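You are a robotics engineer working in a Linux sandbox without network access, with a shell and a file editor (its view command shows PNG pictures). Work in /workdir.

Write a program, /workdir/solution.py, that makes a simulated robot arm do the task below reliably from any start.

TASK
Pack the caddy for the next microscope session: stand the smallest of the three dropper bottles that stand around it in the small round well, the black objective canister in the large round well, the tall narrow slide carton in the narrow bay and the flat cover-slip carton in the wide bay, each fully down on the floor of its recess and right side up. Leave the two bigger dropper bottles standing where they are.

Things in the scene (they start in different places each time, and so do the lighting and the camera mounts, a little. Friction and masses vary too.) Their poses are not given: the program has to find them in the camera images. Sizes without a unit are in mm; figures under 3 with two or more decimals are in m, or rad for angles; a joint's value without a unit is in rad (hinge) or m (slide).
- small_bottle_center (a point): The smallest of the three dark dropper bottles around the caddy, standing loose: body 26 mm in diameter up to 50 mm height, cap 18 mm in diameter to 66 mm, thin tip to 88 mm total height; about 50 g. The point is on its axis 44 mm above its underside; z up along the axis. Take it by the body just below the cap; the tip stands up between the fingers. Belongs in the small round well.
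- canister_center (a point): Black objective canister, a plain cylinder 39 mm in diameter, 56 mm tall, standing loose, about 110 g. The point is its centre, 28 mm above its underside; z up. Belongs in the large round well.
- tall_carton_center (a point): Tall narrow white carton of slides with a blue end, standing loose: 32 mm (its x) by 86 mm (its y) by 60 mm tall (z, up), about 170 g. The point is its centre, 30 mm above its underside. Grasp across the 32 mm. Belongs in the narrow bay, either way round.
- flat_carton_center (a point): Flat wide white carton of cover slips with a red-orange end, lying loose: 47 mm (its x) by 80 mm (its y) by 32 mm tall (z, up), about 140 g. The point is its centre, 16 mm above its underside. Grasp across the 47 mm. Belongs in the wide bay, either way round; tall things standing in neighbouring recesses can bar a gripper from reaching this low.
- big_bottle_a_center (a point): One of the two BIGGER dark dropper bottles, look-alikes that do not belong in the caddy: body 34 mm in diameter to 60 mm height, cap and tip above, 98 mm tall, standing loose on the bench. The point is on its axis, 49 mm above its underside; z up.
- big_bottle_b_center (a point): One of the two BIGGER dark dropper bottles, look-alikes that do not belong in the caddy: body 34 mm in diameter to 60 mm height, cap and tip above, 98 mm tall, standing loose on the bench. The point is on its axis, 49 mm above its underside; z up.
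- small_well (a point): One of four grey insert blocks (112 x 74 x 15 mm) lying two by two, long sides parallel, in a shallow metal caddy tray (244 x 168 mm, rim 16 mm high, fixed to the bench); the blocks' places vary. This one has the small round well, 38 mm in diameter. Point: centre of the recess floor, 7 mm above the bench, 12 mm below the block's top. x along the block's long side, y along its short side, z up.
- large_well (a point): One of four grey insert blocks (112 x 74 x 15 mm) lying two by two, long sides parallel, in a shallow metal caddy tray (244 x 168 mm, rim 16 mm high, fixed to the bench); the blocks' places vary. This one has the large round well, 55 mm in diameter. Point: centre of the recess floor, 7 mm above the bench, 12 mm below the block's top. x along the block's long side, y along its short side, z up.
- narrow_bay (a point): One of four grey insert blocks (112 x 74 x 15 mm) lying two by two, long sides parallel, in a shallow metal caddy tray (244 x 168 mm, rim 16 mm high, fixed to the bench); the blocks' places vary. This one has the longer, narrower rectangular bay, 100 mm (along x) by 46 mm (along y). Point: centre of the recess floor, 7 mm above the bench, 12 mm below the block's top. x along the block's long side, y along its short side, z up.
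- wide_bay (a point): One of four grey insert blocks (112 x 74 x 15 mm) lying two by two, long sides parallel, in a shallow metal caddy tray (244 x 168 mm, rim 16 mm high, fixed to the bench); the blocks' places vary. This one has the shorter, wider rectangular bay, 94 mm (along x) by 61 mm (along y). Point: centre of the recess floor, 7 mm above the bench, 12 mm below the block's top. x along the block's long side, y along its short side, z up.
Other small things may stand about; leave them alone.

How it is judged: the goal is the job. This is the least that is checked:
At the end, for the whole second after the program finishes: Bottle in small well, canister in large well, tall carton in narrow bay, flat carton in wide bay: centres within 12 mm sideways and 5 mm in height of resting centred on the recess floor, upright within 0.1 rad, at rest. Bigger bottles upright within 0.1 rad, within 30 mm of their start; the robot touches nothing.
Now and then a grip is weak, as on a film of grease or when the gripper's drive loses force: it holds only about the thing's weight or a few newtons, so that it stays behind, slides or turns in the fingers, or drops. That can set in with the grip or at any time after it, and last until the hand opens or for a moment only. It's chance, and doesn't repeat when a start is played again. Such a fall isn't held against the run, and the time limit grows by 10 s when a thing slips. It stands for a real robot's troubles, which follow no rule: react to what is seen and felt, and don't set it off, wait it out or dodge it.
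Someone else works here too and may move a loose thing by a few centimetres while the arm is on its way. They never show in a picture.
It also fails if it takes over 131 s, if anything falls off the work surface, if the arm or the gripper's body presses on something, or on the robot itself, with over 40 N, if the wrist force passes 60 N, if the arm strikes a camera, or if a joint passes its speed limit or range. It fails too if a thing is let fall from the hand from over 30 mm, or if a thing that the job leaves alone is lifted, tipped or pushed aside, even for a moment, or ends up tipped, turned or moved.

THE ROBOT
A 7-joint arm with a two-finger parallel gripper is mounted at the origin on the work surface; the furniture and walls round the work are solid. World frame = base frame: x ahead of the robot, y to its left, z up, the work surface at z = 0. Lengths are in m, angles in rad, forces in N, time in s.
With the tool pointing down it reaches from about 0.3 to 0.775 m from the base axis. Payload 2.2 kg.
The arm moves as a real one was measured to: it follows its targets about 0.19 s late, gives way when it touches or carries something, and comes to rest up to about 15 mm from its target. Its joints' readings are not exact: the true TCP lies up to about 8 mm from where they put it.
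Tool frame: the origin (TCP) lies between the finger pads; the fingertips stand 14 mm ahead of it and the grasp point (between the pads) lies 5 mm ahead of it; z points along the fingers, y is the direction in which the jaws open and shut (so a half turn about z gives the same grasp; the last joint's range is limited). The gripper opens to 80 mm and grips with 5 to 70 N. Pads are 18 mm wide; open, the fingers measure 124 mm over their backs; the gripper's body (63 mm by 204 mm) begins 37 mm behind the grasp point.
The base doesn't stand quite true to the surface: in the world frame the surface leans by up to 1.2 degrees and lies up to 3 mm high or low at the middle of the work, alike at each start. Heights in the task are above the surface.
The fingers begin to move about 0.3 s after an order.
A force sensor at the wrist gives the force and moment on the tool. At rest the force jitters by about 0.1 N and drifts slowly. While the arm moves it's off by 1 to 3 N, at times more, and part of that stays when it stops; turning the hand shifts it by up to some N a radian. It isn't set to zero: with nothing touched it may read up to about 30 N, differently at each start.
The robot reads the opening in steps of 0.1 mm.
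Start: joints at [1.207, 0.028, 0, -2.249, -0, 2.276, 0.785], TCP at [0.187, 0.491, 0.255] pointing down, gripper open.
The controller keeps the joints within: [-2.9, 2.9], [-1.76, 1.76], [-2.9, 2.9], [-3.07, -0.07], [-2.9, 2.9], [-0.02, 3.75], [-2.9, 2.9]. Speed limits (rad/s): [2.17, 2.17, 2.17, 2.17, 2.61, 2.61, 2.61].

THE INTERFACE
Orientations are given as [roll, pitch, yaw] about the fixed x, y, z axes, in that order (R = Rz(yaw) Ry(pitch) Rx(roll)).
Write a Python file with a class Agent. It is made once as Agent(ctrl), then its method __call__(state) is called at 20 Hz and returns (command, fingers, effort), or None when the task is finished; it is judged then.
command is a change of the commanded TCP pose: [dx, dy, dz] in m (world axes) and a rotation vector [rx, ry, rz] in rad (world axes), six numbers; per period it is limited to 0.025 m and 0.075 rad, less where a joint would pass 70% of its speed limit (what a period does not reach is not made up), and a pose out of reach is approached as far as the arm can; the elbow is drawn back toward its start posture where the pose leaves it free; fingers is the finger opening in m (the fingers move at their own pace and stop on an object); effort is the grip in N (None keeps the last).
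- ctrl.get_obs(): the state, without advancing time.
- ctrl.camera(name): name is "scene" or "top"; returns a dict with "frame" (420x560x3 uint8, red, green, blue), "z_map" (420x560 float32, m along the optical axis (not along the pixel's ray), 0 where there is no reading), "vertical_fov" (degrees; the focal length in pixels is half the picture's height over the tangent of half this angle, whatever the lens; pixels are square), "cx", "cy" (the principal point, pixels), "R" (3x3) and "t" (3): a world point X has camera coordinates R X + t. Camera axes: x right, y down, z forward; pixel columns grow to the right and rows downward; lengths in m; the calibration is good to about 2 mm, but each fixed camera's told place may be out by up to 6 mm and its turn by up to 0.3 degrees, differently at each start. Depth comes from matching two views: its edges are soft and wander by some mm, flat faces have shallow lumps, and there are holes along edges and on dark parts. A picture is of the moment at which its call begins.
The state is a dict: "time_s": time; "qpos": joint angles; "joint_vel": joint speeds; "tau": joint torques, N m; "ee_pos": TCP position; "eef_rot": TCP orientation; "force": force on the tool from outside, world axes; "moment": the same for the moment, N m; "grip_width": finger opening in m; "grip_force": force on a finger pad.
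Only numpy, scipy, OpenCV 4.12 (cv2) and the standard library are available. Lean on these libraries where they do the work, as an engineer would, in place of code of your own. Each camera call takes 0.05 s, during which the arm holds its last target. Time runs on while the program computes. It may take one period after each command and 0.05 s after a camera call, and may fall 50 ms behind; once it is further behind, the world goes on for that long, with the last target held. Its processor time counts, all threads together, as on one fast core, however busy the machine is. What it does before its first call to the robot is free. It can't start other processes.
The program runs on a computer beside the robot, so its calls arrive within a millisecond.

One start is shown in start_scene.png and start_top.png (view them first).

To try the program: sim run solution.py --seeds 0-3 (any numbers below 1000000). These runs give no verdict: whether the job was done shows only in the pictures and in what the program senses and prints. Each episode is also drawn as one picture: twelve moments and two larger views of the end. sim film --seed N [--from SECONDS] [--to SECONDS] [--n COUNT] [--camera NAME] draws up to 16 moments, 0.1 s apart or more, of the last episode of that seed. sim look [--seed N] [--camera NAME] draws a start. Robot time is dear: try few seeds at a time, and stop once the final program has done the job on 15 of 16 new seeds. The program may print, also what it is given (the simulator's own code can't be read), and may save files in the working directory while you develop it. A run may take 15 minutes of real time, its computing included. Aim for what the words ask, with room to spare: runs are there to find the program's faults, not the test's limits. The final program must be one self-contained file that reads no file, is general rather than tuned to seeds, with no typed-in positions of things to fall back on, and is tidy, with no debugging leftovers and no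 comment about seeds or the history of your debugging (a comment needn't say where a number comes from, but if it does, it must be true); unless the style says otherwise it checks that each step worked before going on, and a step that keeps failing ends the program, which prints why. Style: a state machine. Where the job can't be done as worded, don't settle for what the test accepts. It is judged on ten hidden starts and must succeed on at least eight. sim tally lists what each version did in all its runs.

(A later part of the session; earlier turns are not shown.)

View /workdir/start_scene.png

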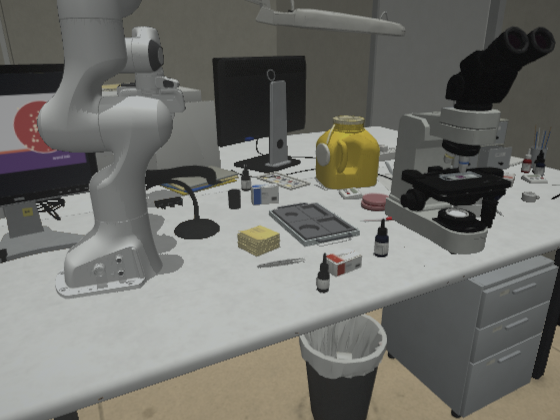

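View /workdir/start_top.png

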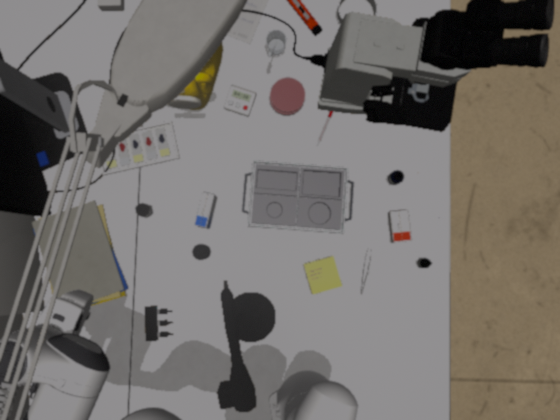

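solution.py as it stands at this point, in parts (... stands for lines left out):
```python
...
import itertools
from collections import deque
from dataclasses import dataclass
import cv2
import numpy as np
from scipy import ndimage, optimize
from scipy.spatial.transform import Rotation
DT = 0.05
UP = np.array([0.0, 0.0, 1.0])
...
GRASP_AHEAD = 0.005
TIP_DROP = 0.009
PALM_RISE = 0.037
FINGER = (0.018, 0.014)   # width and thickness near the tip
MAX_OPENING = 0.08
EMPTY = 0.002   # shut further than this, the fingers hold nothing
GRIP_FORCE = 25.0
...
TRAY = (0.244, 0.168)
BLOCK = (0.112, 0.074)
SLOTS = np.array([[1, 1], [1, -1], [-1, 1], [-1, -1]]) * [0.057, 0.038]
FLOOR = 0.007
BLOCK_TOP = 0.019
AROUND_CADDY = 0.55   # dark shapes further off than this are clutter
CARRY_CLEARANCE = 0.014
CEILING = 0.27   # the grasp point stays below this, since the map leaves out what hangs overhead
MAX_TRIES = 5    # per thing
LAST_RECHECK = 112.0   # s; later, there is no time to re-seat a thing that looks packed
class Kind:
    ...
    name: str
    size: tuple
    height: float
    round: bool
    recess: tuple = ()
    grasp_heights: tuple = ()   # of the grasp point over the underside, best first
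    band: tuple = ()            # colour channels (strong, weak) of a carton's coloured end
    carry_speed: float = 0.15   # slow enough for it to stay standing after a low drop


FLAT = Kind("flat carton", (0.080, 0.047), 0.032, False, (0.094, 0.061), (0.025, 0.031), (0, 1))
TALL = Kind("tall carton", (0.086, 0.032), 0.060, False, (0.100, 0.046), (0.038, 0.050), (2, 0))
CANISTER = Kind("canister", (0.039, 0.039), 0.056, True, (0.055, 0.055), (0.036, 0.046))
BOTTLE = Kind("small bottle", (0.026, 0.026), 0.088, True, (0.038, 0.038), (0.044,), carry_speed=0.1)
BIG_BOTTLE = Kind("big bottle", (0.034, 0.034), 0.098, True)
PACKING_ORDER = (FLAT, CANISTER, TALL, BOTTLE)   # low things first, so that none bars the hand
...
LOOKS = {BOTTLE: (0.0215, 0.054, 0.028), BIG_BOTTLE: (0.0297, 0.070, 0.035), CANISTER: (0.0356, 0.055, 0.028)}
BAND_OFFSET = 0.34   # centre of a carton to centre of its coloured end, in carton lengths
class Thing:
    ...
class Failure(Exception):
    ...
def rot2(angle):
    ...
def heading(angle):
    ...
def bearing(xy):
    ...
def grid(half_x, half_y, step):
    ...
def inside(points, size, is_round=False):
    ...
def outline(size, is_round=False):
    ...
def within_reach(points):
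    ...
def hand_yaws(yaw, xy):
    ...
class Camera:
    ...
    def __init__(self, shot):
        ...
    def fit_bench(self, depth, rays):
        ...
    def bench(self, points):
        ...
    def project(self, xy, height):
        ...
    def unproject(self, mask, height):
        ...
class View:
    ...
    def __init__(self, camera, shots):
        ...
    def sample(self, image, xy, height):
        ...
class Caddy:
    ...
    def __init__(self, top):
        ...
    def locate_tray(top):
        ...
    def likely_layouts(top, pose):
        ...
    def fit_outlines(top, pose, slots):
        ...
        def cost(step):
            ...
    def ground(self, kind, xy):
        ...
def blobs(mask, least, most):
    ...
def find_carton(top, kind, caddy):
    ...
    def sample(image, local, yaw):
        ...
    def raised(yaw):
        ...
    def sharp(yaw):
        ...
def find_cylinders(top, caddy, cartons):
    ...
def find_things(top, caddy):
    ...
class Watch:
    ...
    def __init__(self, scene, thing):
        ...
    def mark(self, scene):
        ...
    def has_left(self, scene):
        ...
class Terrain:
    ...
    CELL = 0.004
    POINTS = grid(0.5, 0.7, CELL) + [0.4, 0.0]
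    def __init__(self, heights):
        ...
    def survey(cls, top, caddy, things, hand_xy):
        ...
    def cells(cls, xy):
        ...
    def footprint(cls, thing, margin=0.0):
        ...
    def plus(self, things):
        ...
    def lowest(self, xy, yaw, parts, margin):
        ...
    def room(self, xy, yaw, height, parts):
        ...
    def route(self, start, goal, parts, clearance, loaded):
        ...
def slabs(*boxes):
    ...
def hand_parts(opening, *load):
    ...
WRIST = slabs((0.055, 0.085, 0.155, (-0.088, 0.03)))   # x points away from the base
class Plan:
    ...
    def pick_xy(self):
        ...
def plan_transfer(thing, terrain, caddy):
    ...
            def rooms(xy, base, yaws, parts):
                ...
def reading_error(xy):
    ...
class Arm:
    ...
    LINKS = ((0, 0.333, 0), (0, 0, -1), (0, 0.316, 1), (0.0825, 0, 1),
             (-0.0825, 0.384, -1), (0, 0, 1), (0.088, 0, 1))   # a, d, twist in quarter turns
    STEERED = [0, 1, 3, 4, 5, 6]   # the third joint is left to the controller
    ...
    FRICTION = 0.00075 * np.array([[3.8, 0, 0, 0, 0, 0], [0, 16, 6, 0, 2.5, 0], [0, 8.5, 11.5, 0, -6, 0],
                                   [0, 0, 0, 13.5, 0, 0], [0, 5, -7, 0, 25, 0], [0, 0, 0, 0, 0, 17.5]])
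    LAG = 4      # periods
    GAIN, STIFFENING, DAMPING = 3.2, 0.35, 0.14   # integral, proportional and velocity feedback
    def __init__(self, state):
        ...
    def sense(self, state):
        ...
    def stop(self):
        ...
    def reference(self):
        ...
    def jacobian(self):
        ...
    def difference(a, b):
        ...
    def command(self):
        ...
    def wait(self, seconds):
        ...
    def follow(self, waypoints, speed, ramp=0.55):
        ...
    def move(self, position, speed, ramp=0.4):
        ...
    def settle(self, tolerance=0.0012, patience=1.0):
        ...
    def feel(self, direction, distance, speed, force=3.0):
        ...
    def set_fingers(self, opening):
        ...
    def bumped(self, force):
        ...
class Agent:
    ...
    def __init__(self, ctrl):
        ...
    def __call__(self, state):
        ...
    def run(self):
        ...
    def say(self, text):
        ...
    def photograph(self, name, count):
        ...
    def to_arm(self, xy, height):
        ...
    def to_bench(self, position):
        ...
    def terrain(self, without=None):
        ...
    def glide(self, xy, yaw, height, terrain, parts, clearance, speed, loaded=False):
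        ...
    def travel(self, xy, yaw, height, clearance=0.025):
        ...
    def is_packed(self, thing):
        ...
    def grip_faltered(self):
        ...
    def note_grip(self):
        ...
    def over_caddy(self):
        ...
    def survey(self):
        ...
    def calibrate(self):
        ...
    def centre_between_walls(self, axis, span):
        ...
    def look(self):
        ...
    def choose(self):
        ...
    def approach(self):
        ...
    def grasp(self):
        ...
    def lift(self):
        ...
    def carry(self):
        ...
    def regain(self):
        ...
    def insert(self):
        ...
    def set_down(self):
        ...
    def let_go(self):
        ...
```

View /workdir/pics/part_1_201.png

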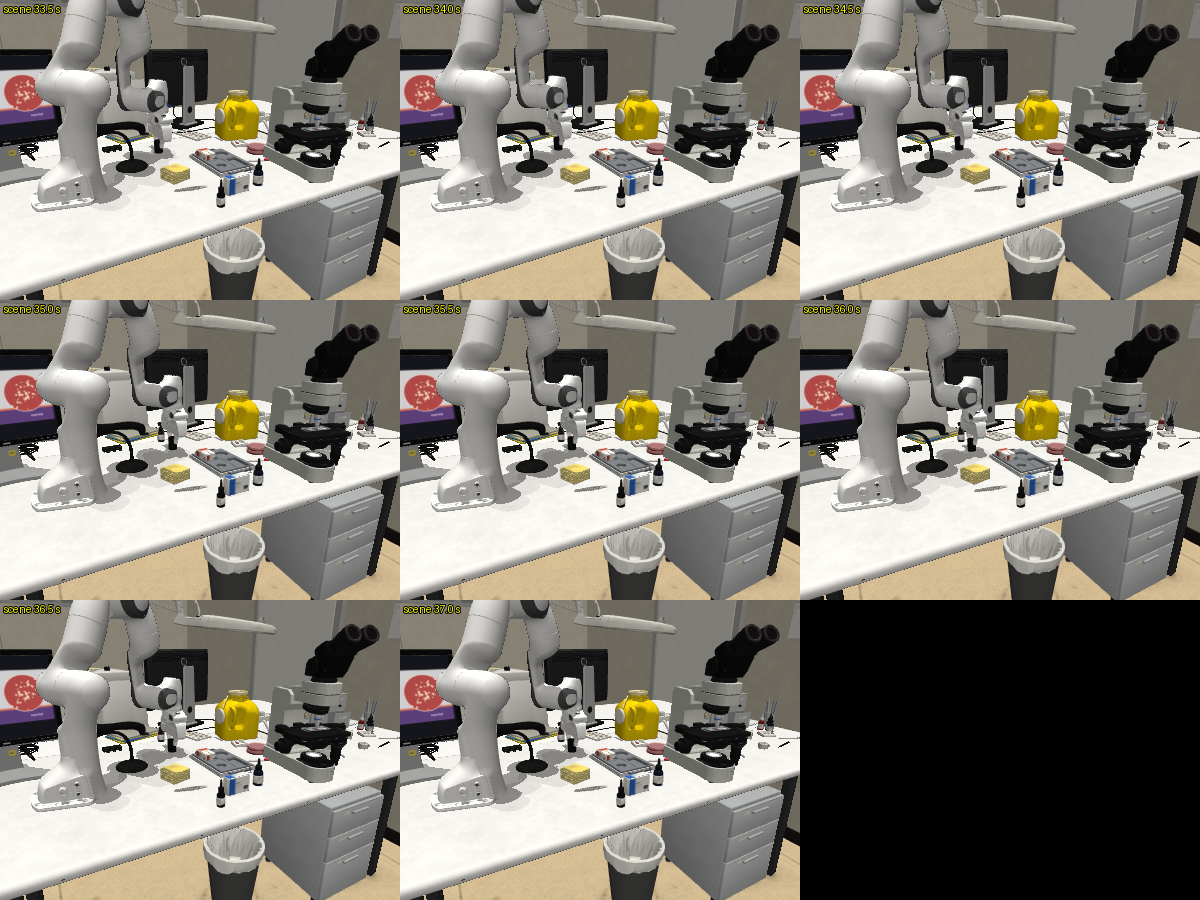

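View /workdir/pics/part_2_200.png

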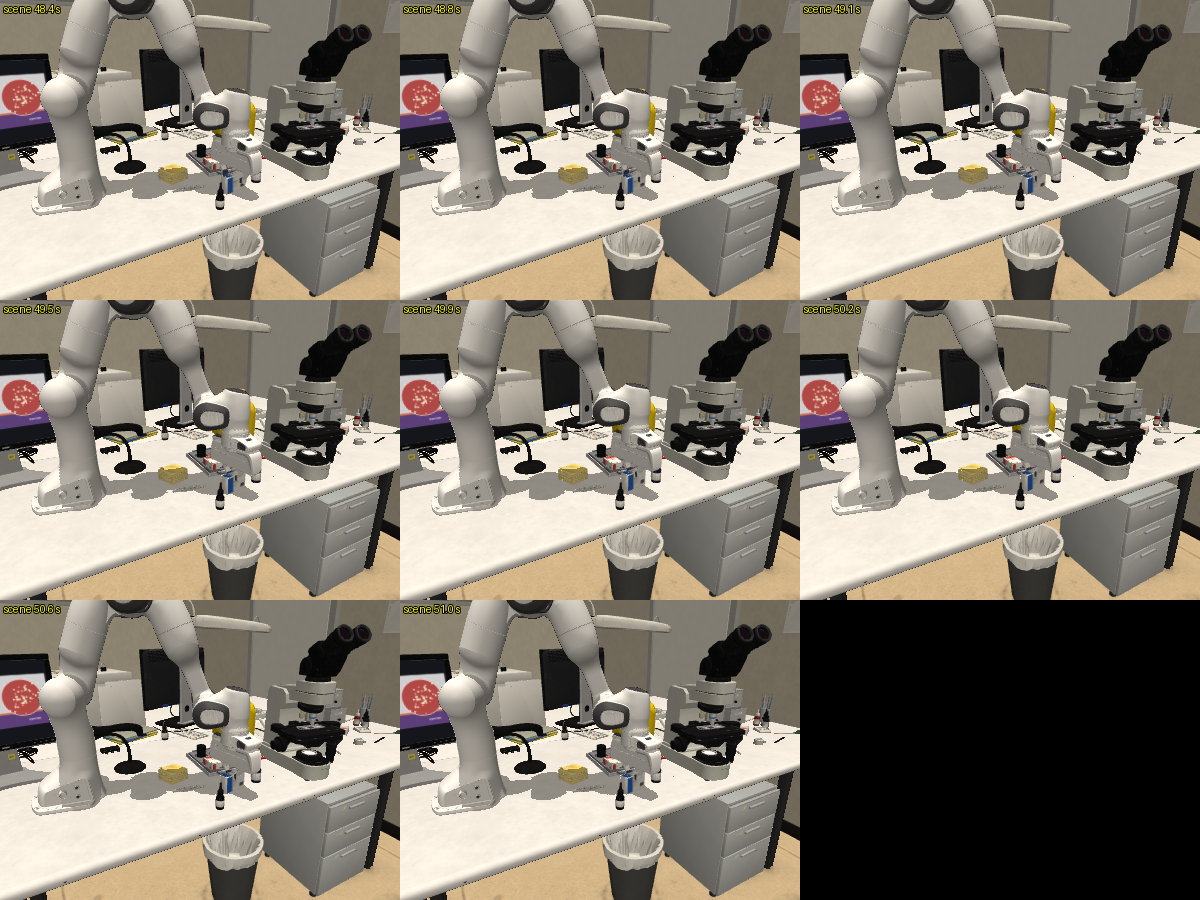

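```bash
cd /workdir && sim film --seed 201 --from 57.7 --to 60.3 --n 8; python3 - <<'E'
import cv2,numpy as np,glob
rows=[]
for f in ('pics/part_2_200.png',sorted(glob.glob('pics/part_3_*'))[-1]):
    im=cv2.imread(f); rows.append(np.hstack([cv2.resize(im[r*300+145:r*300+205,c*400+215:c*400+260],None,fx=5,fy=5,interpolation=cv2.INTER_CUBIC) for r,c in [divmod(i,3) for i in range(7)]]))
cv2.imwrite('pics/z.png',np.vstack(rows))
E
```

View /workdir/pics/z.png

```text
picture: /workdir/pics/part_3_201.png
```

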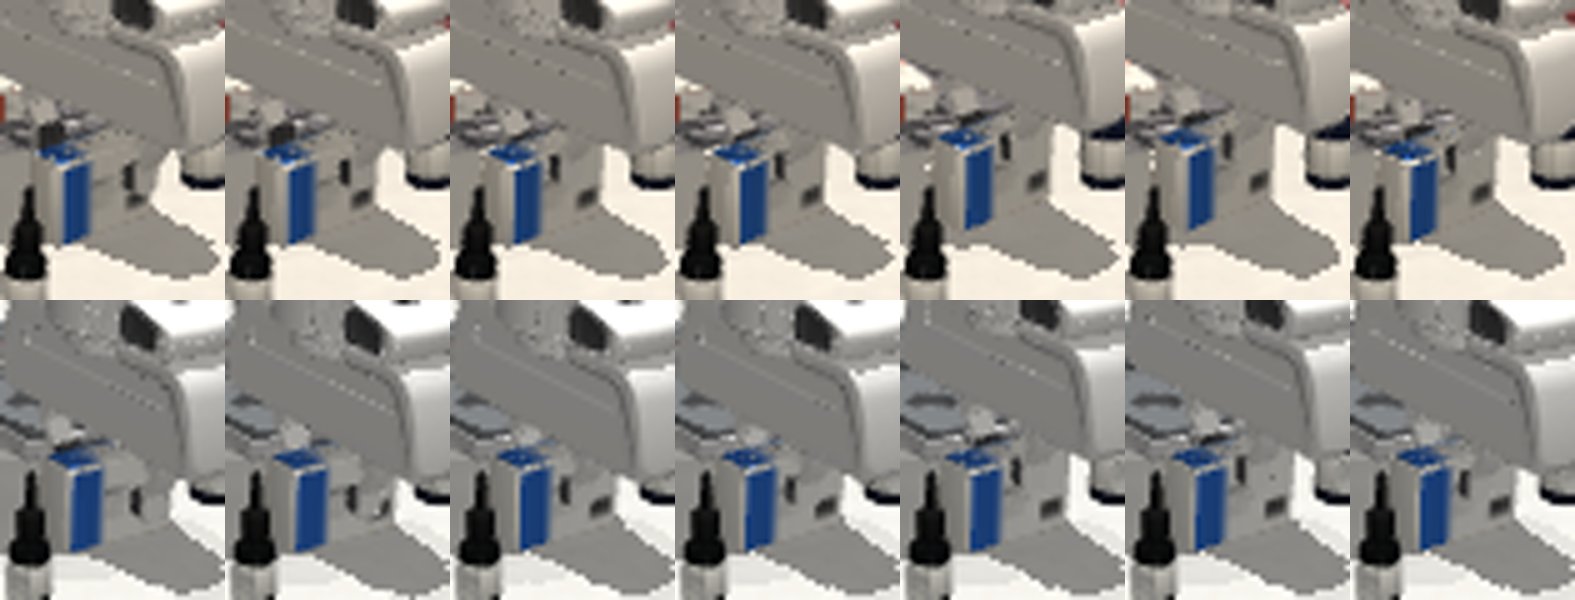

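```bash
cd /workdir && cat devtail.py u.py; ls data
```

```text

import pickle, time as _t
_A = Agent
class _C:
    def __init__(s,c,o): s.c=c; s.o=o
    def camera(s,n):
        r=s.c.camera(n); s.o.shots.append((n,s.o.arm.state['time_s'],s.o.state.__name__,r)); return r
    def get_obs(s): return s.c.get_obs()
class Agent(_A):
    def __init__(s,ctrl):
        s.log=[]; s.shots=[]; s.txt=[]; super().__init__(_C(ctrl,s))
    def say(s,t): s.txt.append((s.arm.state['time_s'],t)); super().say(t)
    def __call__(s,st):
        try: r=super().__call__(st)
        except Exception:
            import traceback; print(traceback.format_exc()); r=None
        n=getattr(s.state,'__name__','end')
        p=getattr(s,'plan',None)
        if s.log and (s.log[-1]['s']!=n or r is None):
            if n=='approach' or r is None:
                print('      ',[(t.kind.name[:4],*np.round((t.xy-(s.caddy.recess[t.kind] if t.base==FLOOR else 0))*1e3,1).tolist(),round(float(t.yaw),2),round(float(t.base)*1e3)) for t in s.things if t.kind is not BIG_BOTTLE])
                if n=='approach': print('       plan',np.round([p.shift,p.height,p.pick_yaw,p.place_yaw,p.room],3))
            if n=='let_go' and s.log[-1]['s']=='insert': print('       seat',np.round((s.arm.position-s.to_arm(s.target,FLOOR+s.held_height))*1e3,1))
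            if SNAP and n in SNAP: s.ctrl.camera('scene')
        if EVERY and n in ('approach','carry') and len(s.log)%EVERY==0: s.ctrl.camera('scene')
        s.log.append(dict(st,s=n,k=p.thing.kind.name if p else '',goal=s.arm.goal.copy(),pos=s.arm.position.copy(),b=np.r_[s.to_bench(s.arm.position)] if hasattr(s,'plane') else 0,yaw=s.arm.yaw,open=s.arm.opening,lag=s.arm.past[0][0]-s.arm.tcp))
        if r is None:
            n=_t.time_ns()
            pickle.dump(dict(log=s.log,txt=s.txt,off=s.offset,plane=s.plane),open('data/r%d.pkl'%n,'wb'))
            for i in range(0,len(s.shots),35): pickle.dump(s.shots[i:i+35],open('data/q%03d.pkl'%i,'wb'))
        return r
SNAP=()
EVERY=0
import pickle,numpy as np,cv2
def load(i): return pickle.load(open(f'data/s{i}.pkl','rb'))
def cloud(c,z=None):
    if z is None: z=c['z_map']
    f=210/np.tan(np.radians(c['vertical_fov'])/2)
    u,v=np.meshgrid(np.arange(560),np.arange(420))
    P=np.stack([(u-c['cx'])/f*z,(v-c['cy'])/f*z,z],-1)
    return (P-c['t'])@np.array(c['R'])
def col(h,lo,hi,valid):
    im=cv2.applyColorMap((np.clip((h-lo)/(hi-lo),0,1)*255).astype(np.uint8),cv2.COLORMAP_TURBO); im[~valid]=255; return im
import glob
def ep(s):
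    d=pickle.load(open(f'data/ep{s}/log.pkl','rb')); return d
def shots(s):
    return sum([pickle.load(open(f,'rb')) for f in sorted(glob.glob(f'data/ep{s}/q*.pkl'))],[])
ep0
ep10
ep11
ep2
ep3
ep4
ep5
ep6
ep7
ep8
ep9
exp.pkl
s0.pkl
s1.pkl
s10.pkl
s11.pkl
s12.pkl
s13.pkl
s14.pkl
s15.pkl
s16.pkl
s17.pkl
s18.pkl
s19.pkl
s2.pkl
s20.pkl
s21.pkl
s22.pkl
s23.pkl
s24.pkl
s25.pkl
s26.pkl
s27.pkl
s28.pkl
s29.pkl
s3.pkl
s30.pkl
s31.pkl
s32.pkl
s33.pkl
s34.pkl
s35.pkl
s36.pkl
s37.pkl
s38.pkl
s39.pkl
s4.pkl
s5.pkl
s6.pkl
s7.pkl
s8.pkl
s9.pkl
```

```bash
cd /workdir && cat > t6.py <<'E'
from u import *; from solution import *
for s in (4,5,6,7,8,9,10,11):
    S=shots(s); L=ep(s)['log']; T=np.array([l['time_s'] for l in L])
    cam=Camera([x[3] for x in S if x[0]=='scene'][0]); A=[x for x in S if x[0]=='top']; tc=Camera(A[0][3]); c=Caddy(View(tc,[a[3] for a in A[1:7]]))
    lf=[x for x in S if x[0]=='scene' and x[2]=='lift']
    for a,b in zip(lf,lf[1:]):
        if b[1]-a[1]>1.2: continue
        la,lb=(L[np.searchsorted(T,x[1])] for x in (a,b))
        top=[x[3] for x in A if x[1]<a[1]][-4:]
        th=[t for t in find_things(View(tc,top),c) if t.kind.name==la['k']][0]
        w=Watch(View(cam,[a[3]]),th); sc=View(cam,[b[3]])
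        nearer=w.depth-sc.depth; seen=w.pixels&~(cv2.dilate((nearer>.05).astype(np.uint8),np.ones((5,5),np.uint8))>0)
        print(s,la['k'],th.base,seen.sum(),np.mean(w.mark(sc)[seen]<w.faint).round(2) if seen.any() else None,w.has_left(sc),'rise',round(1e3*(lb['pos'][2]-la['pos'][2]),1),'grip',round(lb['grip_force'],1))
E
python3 t6.py
```

```text
4 flat carton 0.0 122 0.55 True rise 12.5 grip 24.9
4 canister 0.0 129 0.01 False rise 13.9 grip 3.6
4 canister 0.0 140 0.28 True rise 12.9 grip 25.0
4 tall carton 0.0 98 0.21 True rise 12.1 grip 24.8
4 small bottle 0.0 140 0.5 True rise 13.3 grip 24.0
6 flat carton 0.0 54 0.43 True rise 12.5 grip 24.7
6 canister 0.0 380 0.27 True rise 13.6 grip 25.0
6 tall carton 0.0 175 0.31 True rise 14.4 grip 24.7
6 small bottle 0.0 35 0.49 True rise 13.4 grip 24.4
7 flat carton 0.0 111 0.43 True rise 12.8 grip 24.8
7 canister 0.0 122 0.3 True rise 12.7 grip 25.0
7 tall carton 0.0 98 0.23 True rise 11.7 grip 24.7
7 small bottle 0.0 127 0.55 True rise 15.2 grip 24.6
8 flat carton 0.0 38 0.42 True rise 12.3 grip 25.0
8 canister 0.0 390 0.25 True rise 13.1 grip 25.0
8 tall carton 0.0 191 0.23 True rise 12.5 grip 24.8
8 small bottle 0.0 125 0.58 True rise 15.0 grip 24.9
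9 flat carton 0.0 104 0.67 True rise 14.0 grip 24.8
9 canister 0.0 157 0.29 True rise 14.0 grip 25.0
9 tall carton 0.0 85 0.27 True rise 13.9 grip 25.0
9 small bottle 0.0 89 0.53 True rise 14.5 grip 24.6
10 flat carton 0.0 122 0.52 True rise 14.0 grip 24.9
10 canister 0.0 320 0.24 True rise 14.0 grip 25.0
10 canister 0.0 317 0.25 True rise 13.7 grip 25.0
10 tall carton 0.0 94 0.22 True rise 13.6 grip 24.7
10 small bottle 0.0 46 0.7 True rise 14.6 grip 21.8
11 flat carton 0.0 45 0.47 True rise 13.7 grip 25.0
11 canister 0.0 126 0.07 False rise 15.0 grip 3.5
11 canister 0.0 117 0.38 True rise 14.1 grip 25.0
11 tall carton 0.0 146 0.24 True rise 12.1 grip 24.2
11 small bottle 0.0 82 0.39 True rise 15.1 grip 21.6
11 small bottle 0.0 95 0.52 True rise 14.6 grip 23.9
```

```bash
cd /workdir && sim run solution.py --seeds 204-207
```

```text
seed 204: ran (78.98 s, 0.62 s of it while the program computed)
  peaks (forces smoothed over 0.04 s; joint_speed as a share of its limit): {'wrist_N': 12.36, 'joint_speed': 0.61}
  printed:
      14.0 s  camera to arm: [-4.1  4.7 -1. ] mm
      16.0 s  fetching the flat carton
      30.7 s  fetching the canister
      45.4 s  fetching the tall carton
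      59.9 s  fetching the small bottle
      77.5 s  all four are seen in their recesses
seed 205: ran (82.72 s, 0.42 s of it while the program computed)
  peaks (forces smoothed over 0.04 s; joint_speed as a share of its limit): {'wrist_N': 12.2, 'joint_speed': 0.56}; upsets: ['small_bottle was moved 21 mm at 46.3 s']
  printed:
      14.0 s  camera to arm: [-0.4  1.1  1. ] mm
      16.2 s  fetching the flat carton
      29.6 s  fetching the canister
      45.2 s  fetching the tall carton
      47.3 s  the small bottle has been moved
      49.4 s  fetching the tall carton
      64.0 s  fetching the small bottle
      81.2 s  all four are seen in their recesses
seed 206: ran (85.64 s, 0.59 s of it while the program computed)
  peaks (forces smoothed over 0.04 s; joint_speed as a share of its limit): {'wrist_N': 12.75, 'joint_speed': 0.56}; upsets: ['small_bottle was moved 22 mm at 17.8 s']
  printed:
      14.2 s  camera to arm: [0.9 1.3 7.4] mm
      16.6 s  fetching the flat carton
      18.8 s  the small bottle has been moved
      20.9 s  fetching the flat carton
      35.0 s  fetching the canister
      49.8 s  fetching the tall carton
      65.9 s  fetching the small bottle
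      84.1 s  all four are seen in their recesses
seed 207: ran (78.15 s, 0.6 s of it while the program computed)
  peaks (forces smoothed over 0.04 s; joint_speed as a share of its limit): {'wrist_N': 9.92, 'joint_speed': 0.58}; upsets: ['small_bottle was moved 16 mm at 2.3 s']
  printed:
      15.3 s  camera to arm: [ 4.7  2.1 -1.1] mm
      17.6 s  fetching the flat carton
      32.5 s  fetching the canister
      47.5 s  fetching the tall carton
      60.2 s  fetching the small bottle
      76.7 s  all four are seen in their recesses
seed 204 drawn, picture: /workdir/pics/film_67_204.png
seed 205 drawn, picture: /workdir/pics/film_67_205.png
seed 206 drawn, picture: /workdir/pics/film_67_206.png
seed 207 drawn, picture: /workdir/pics/film_67_207.png
4 run
```

```bash
cd /workdir && cat > ends.py <<'E'
import cv2,numpy as np,sys,glob
R=[]
for s in sys.argv[1:]:
    im=cv2.imread(sorted(glob.glob(f'pics/film_*_{s}.png'))[-1])[675:]
    a=cv2.resize(im[120:320,110:470],None,fx=2,fy=2,interpolation=cv2.INTER_CUBIC); b=cv2.resize(im[170:330,820:1020],None,fx=2.5,fy=2.5,interpolation=cv2.INTER_CUBIC)
    r=np.hstack([a,b]); cv2.putText(r,s,(5,25),0,.9,(0,0,255),2); R.append(r)
cv2.imwrite('pics/ends.png',np.vstack(R))
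E
python3 ends.py 204 205 206 207
```

View /workdir/pics/ends.png

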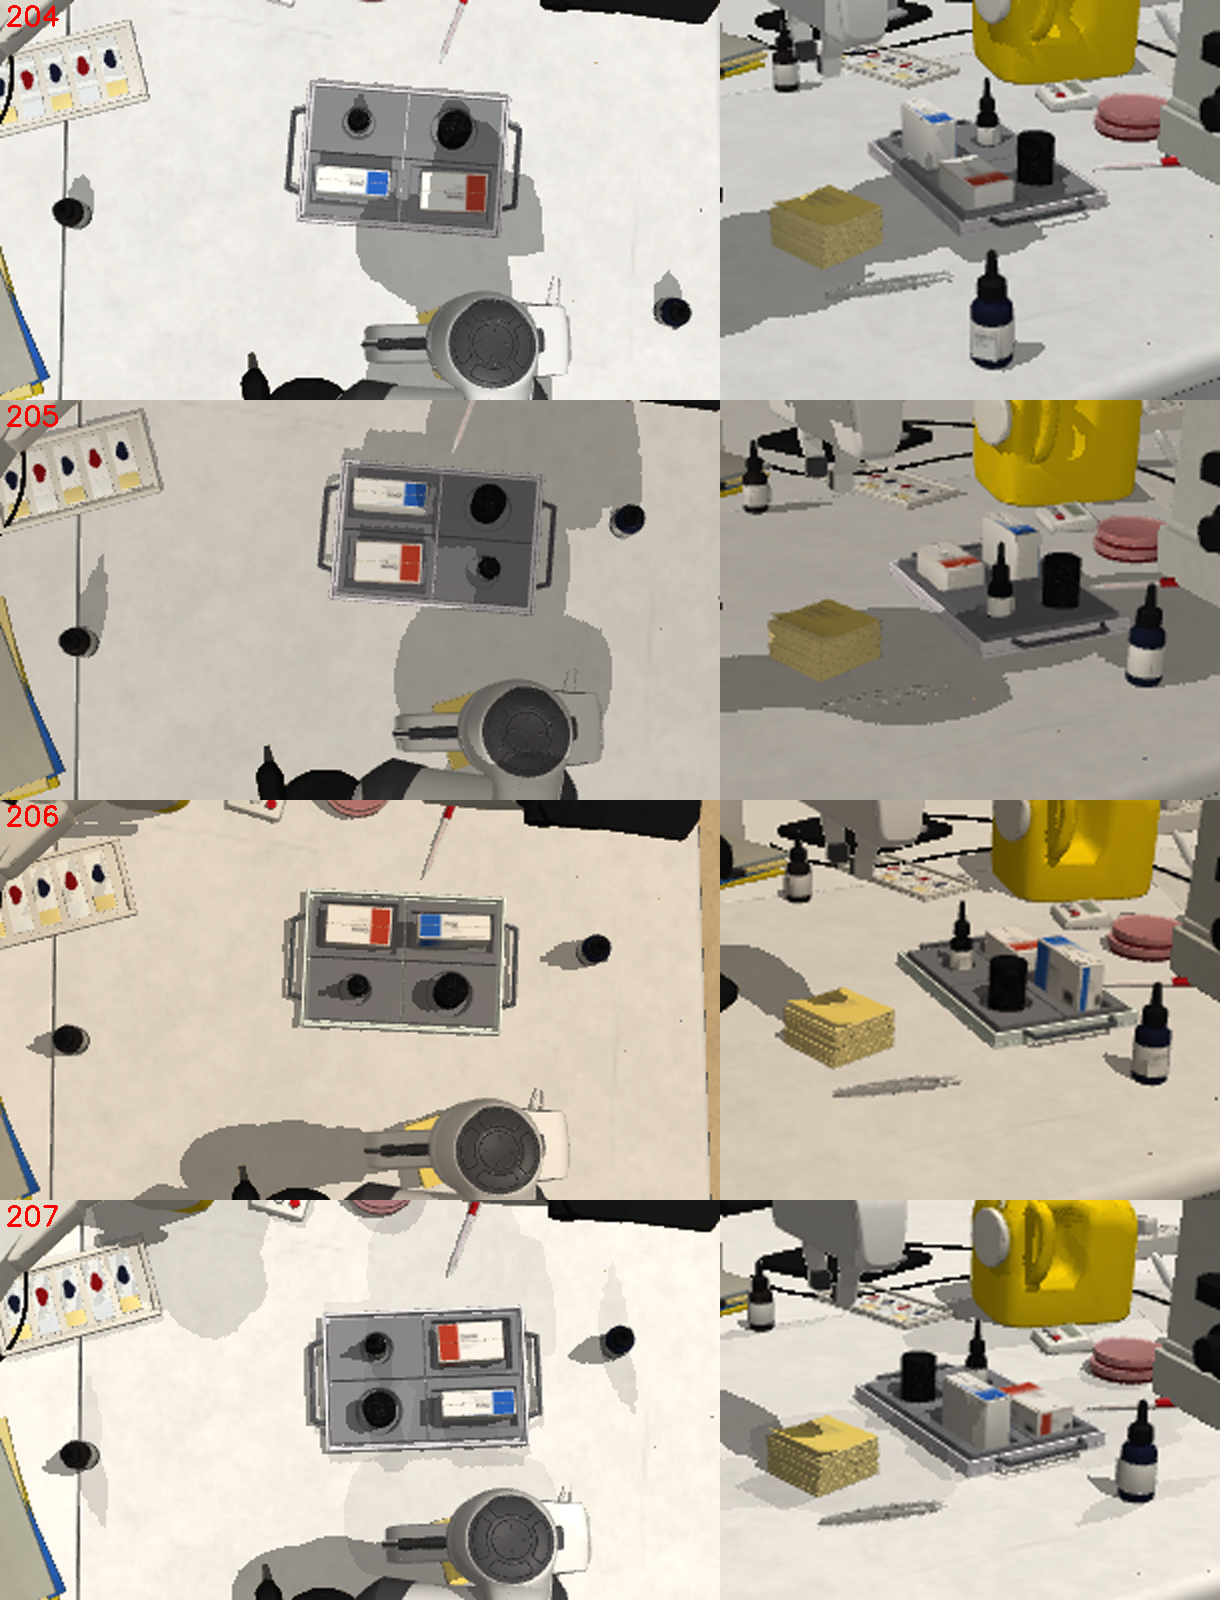

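```bash
cd /workdir && sim tally | tail -2; sim run solution.py --seeds 208-211; python3 ends.py 208 209 210 211
```

View /workdir/pics/ends.png

```text
version 13, dev.py: 1 runs, on seeds 11; peak wrist force 12 N, highest fall 28 mm, largest shift of a thing to be left alone 1 mm
version 14, solution.py as it stands: 8 runs, on seeds 200-207; peak wrist force 14 N, highest fall 0 mm, largest shift of a thing to be left alone 1 mm
seed 208: ran (88.71 s, 0.91 s of it while the program computed)
  peaks (forces smoothed over 0.04 s; joint_speed as a share of its limit): {'wrist_N': 9.02, 'joint_speed': 0.58}
  printed:
      14.6 s  camera to arm: [-0.4  1.1  5.1] mm
      16.9 s  fetching the flat carton
      30.2 s  fetching the canister
      45.3 s  fetching the tall carton
      51.0 s  the tall carton is not coming up firmly with the hand
      55.5 s  fetching the tall carton
      69.4 s  fetching the small bottle
      87.2 s  all four are seen in their recesses
seed 209: ran (85.72 s, 1.17 s of it while the program computed)
  peaks (forces smoothed over 0.04 s; joint_speed as a share of its limit): {'wrist_N': 13.09, 'joint_speed': 0.62}
  printed:
      14.9 s  camera to arm: [ 3.4  7.1 -0.9] mm
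      16.9 s  fetching the flat carton
      22.3 s  the flat carton is not coming up firmly with the hand
      25.3 s  fetching the flat carton
      37.9 s  fetching the canister
      52.5 s  fetching the tall carton
      66.5 s  fetching the small bottle
      84.2 s  all four are seen in their recesses
seed 210: ran (78.87 s, 0.77 s of it while the program computed)
  peaks (forces smoothed over 0.04 s; joint_speed as a share of its limit): {'wrist_N': 12.24, 'joint_speed': 0.56}; upsets: ['small_bottle was moved 23 mm at 2.7 s']
  printed:
      14.7 s  camera to arm: [ 2.  11.4 -4.3] mm
      16.9 s  fetching the flat carton
      30.8 s  fetching the canister
      45.1 s  fetching the tall carton
      60.5 s  fetching the small bottle
      77.4 s  all four are seen in their recesses
seed 211: ran (93.03 s, 0.78 s of it while the program computed)
  peaks (forces smoothed over 0.04 s; joint_speed as a share of its limit): {'wrist_N': 11.19, 'joint_speed': 0.58}; upsets: ['small_bottle was moved 22 mm at 2.3 s']
  printed:
      14.4 s  camera to arm: [1.8 1.5 8.2] mm
      16.6 s  fetching the flat carton
      30.5 s  fetching the canister
      46.7 s  fetching the tall carton
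      62.2 s  fetching the small bottle
      69.9 s  the small bottle is not coming up firmly with the hand
      75.0 s  fetching the small bottle
      91.5 s  all four are seen in their recesses
seed 208 drawn, picture: /workdir/pics/film_71_208.png
seed 209 drawn, picture: /workdir/pics/film_71_209.png
seed 210 drawn, picture: /workdir/pics/film_71_210.png
seed 211 drawn, picture: /workdir/pics/film_71_211.png
4 run
```

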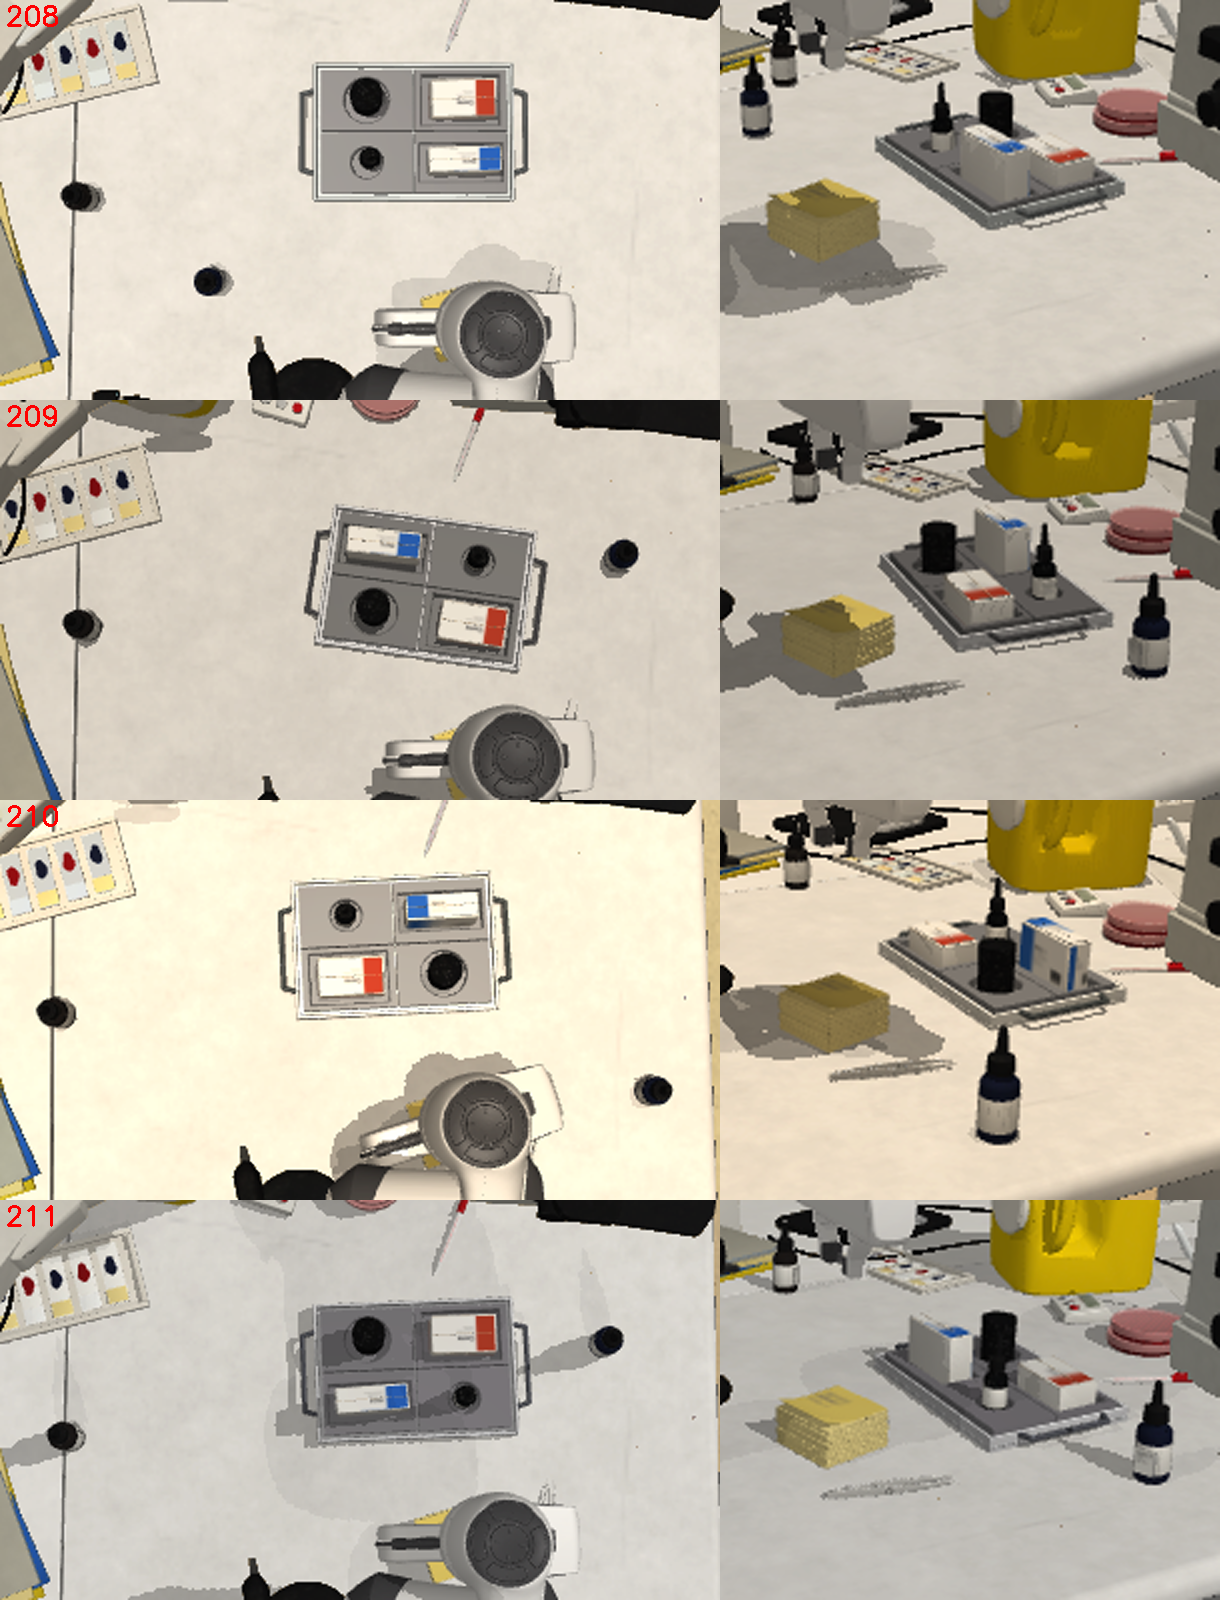

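```bash
cd /workdir && sim run solution.py --seeds 212-215; python3 ends.py 212 213 214 215; sim tally | tail -1
```

View /workdir/pics/ends.png

```text
seed 212: ran (89.08 s, 0.92 s of it while the program computed)
  peaks (forces smoothed over 0.04 s; joint_speed as a share of its limit): {'wrist_N': 12.69, 'joint_speed': 0.58}
  printed:
      14.7 s  camera to arm: [-1.8  0.8  2.5] mm
      17.0 s  fetching the flat carton
      31.9 s  fetching the canister
      38.4 s  the canister slipped or caught on something
      43.4 s  fetching the canister
      58.0 s  fetching the tall carton
      72.0 s  fetching the small bottle
      87.6 s  all four are seen in their recesses
seed 213: ran (85.33 s, 0.72 s of it while the program computed)
  peaks (forces smoothed over 0.04 s; joint_speed as a share of its limit): {'wrist_N': 10.56, 'joint_speed': 0.58}
  printed:
      14.4 s  camera to arm: [ 2.1 -1.8  7.6] mm
      16.7 s  fetching the flat carton
      30.4 s  fetching the canister
      45.0 s  fetching the tall carton
      50.9 s  the tall carton is not coming up firmly with the hand
      55.5 s  fetching the tall carton
      68.7 s  fetching the small bottle
      83.8 s  all four are seen in their recesses
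seed 214: ran (97.03 s, 0.78 s of it while the program computed)
  peaks (forces smoothed over 0.04 s; joint_speed as a share of its limit): {'wrist_N': 9.61, 'joint_speed': 0.59}; upsets: ['small_bottle was moved 24 mm at 3.5 s']
  printed:
      14.7 s  camera to arm: [2.3 4.5 5.8] mm
      16.9 s  fetching the flat carton
      30.1 s  fetching the canister
      36.5 s  the canister is not coming up firmly with the hand
      41.1 s  fetching the canister
      46.7 s  the canister is not coming up firmly with the hand
      51.2 s  fetching the canister
      64.8 s  fetching the tall carton
      78.6 s  fetching the small bottle
      95.5 s  all four are seen in their recesses
seed 215: ran (78.09 s, 0.84 s of it while the program computed)
  peaks (forces smoothed over 0.04 s; joint_speed as a share of its limit): {'wrist_N': 9.16, 'joint_speed': 0.58}; upsets: ['small_bottle was moved 25 mm at 2.6 s']
  printed:
      15.4 s  camera to arm: [ 2.8 -3.  -2.6] mm
      17.7 s  fetching the flat carton
      31.1 s  fetching the canister
      45.1 s  fetching the tall carton
      59.0 s  fetching the small bottle
      76.6 s  all four are seen in their recesses
seed 212 drawn, picture: /workdir/pics/film_75_212.png
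seed 213 drawn, picture: /workdir/pics/film_75_213.png
seed 214 drawn, picture: /workdir/pics/film_75_214.png
seed 215 drawn, picture: /workdir/pics/film_75_215.png
4 run
version 14, solution.py as it stands: 16 runs, on seeds 200-215; peak wrist force 14 N, highest fall 0 mm, largest shift of a thing to be left alone 1 mm
```

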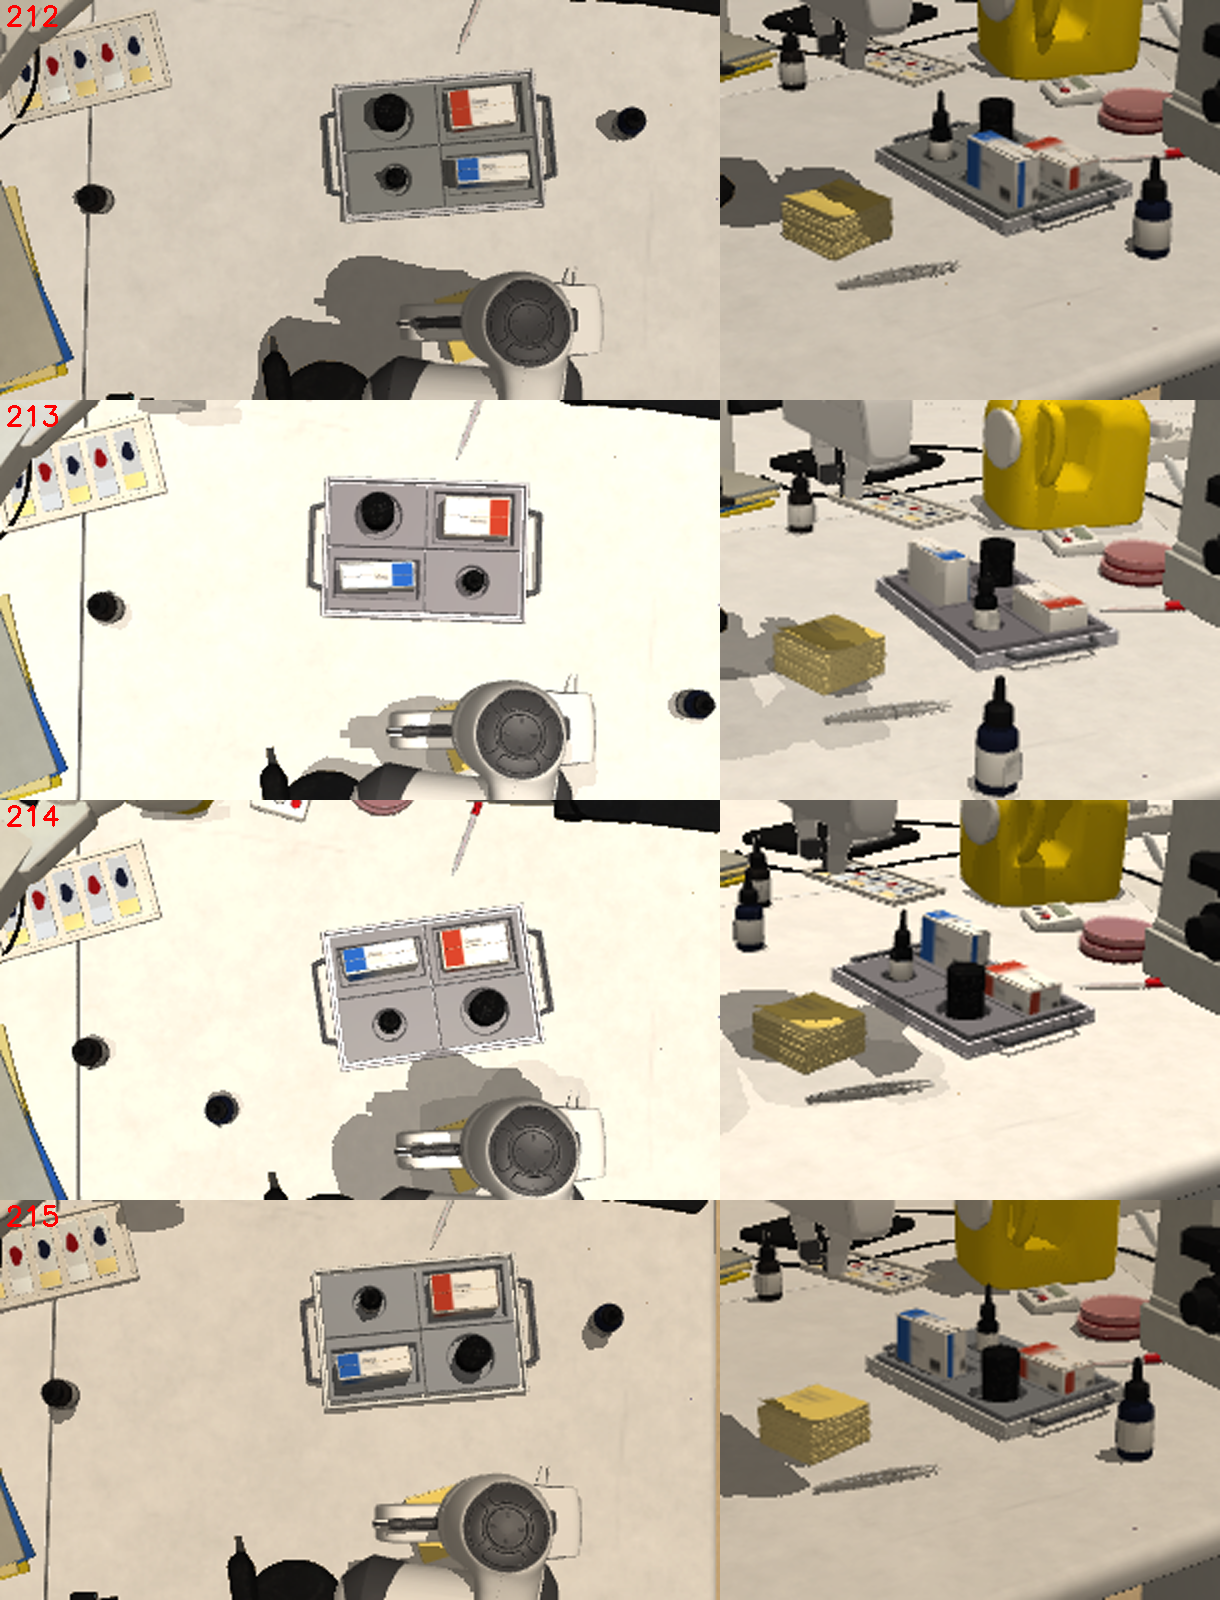

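```bash
cd /workdir && cp solution.py old/final_run.py && sed -i 's/# slow enough for it to stay standing after a low drop/# slow, so that it is less apt to topple if dropped/' solution.py && python3 - <<'E'
import ast
a,b=(ast.dump(ast.parse(open(f).read())) for f in('solution.py','old/final_run.py')); print('same code:',a==b)
E
diff solution.py old/final_run.py; grep -niE "seed|debug|open\(|pickle|todo" solution.py; sim tally | tail -2
```

```text
same code: True
54c54
<     carry_speed: float = 0.15   # slow, so that it is less apt to topple if dropped
---
>     carry_speed: float = 0.15   # slow enough for it to stay standing after a low drop
version 14, solution.py: 16 runs, on seeds 200-215; peak wrist force 14 N, highest fall 0 mm, largest shift of a thing to be left alone 1 mm
The program as it stands hasn't run.
```

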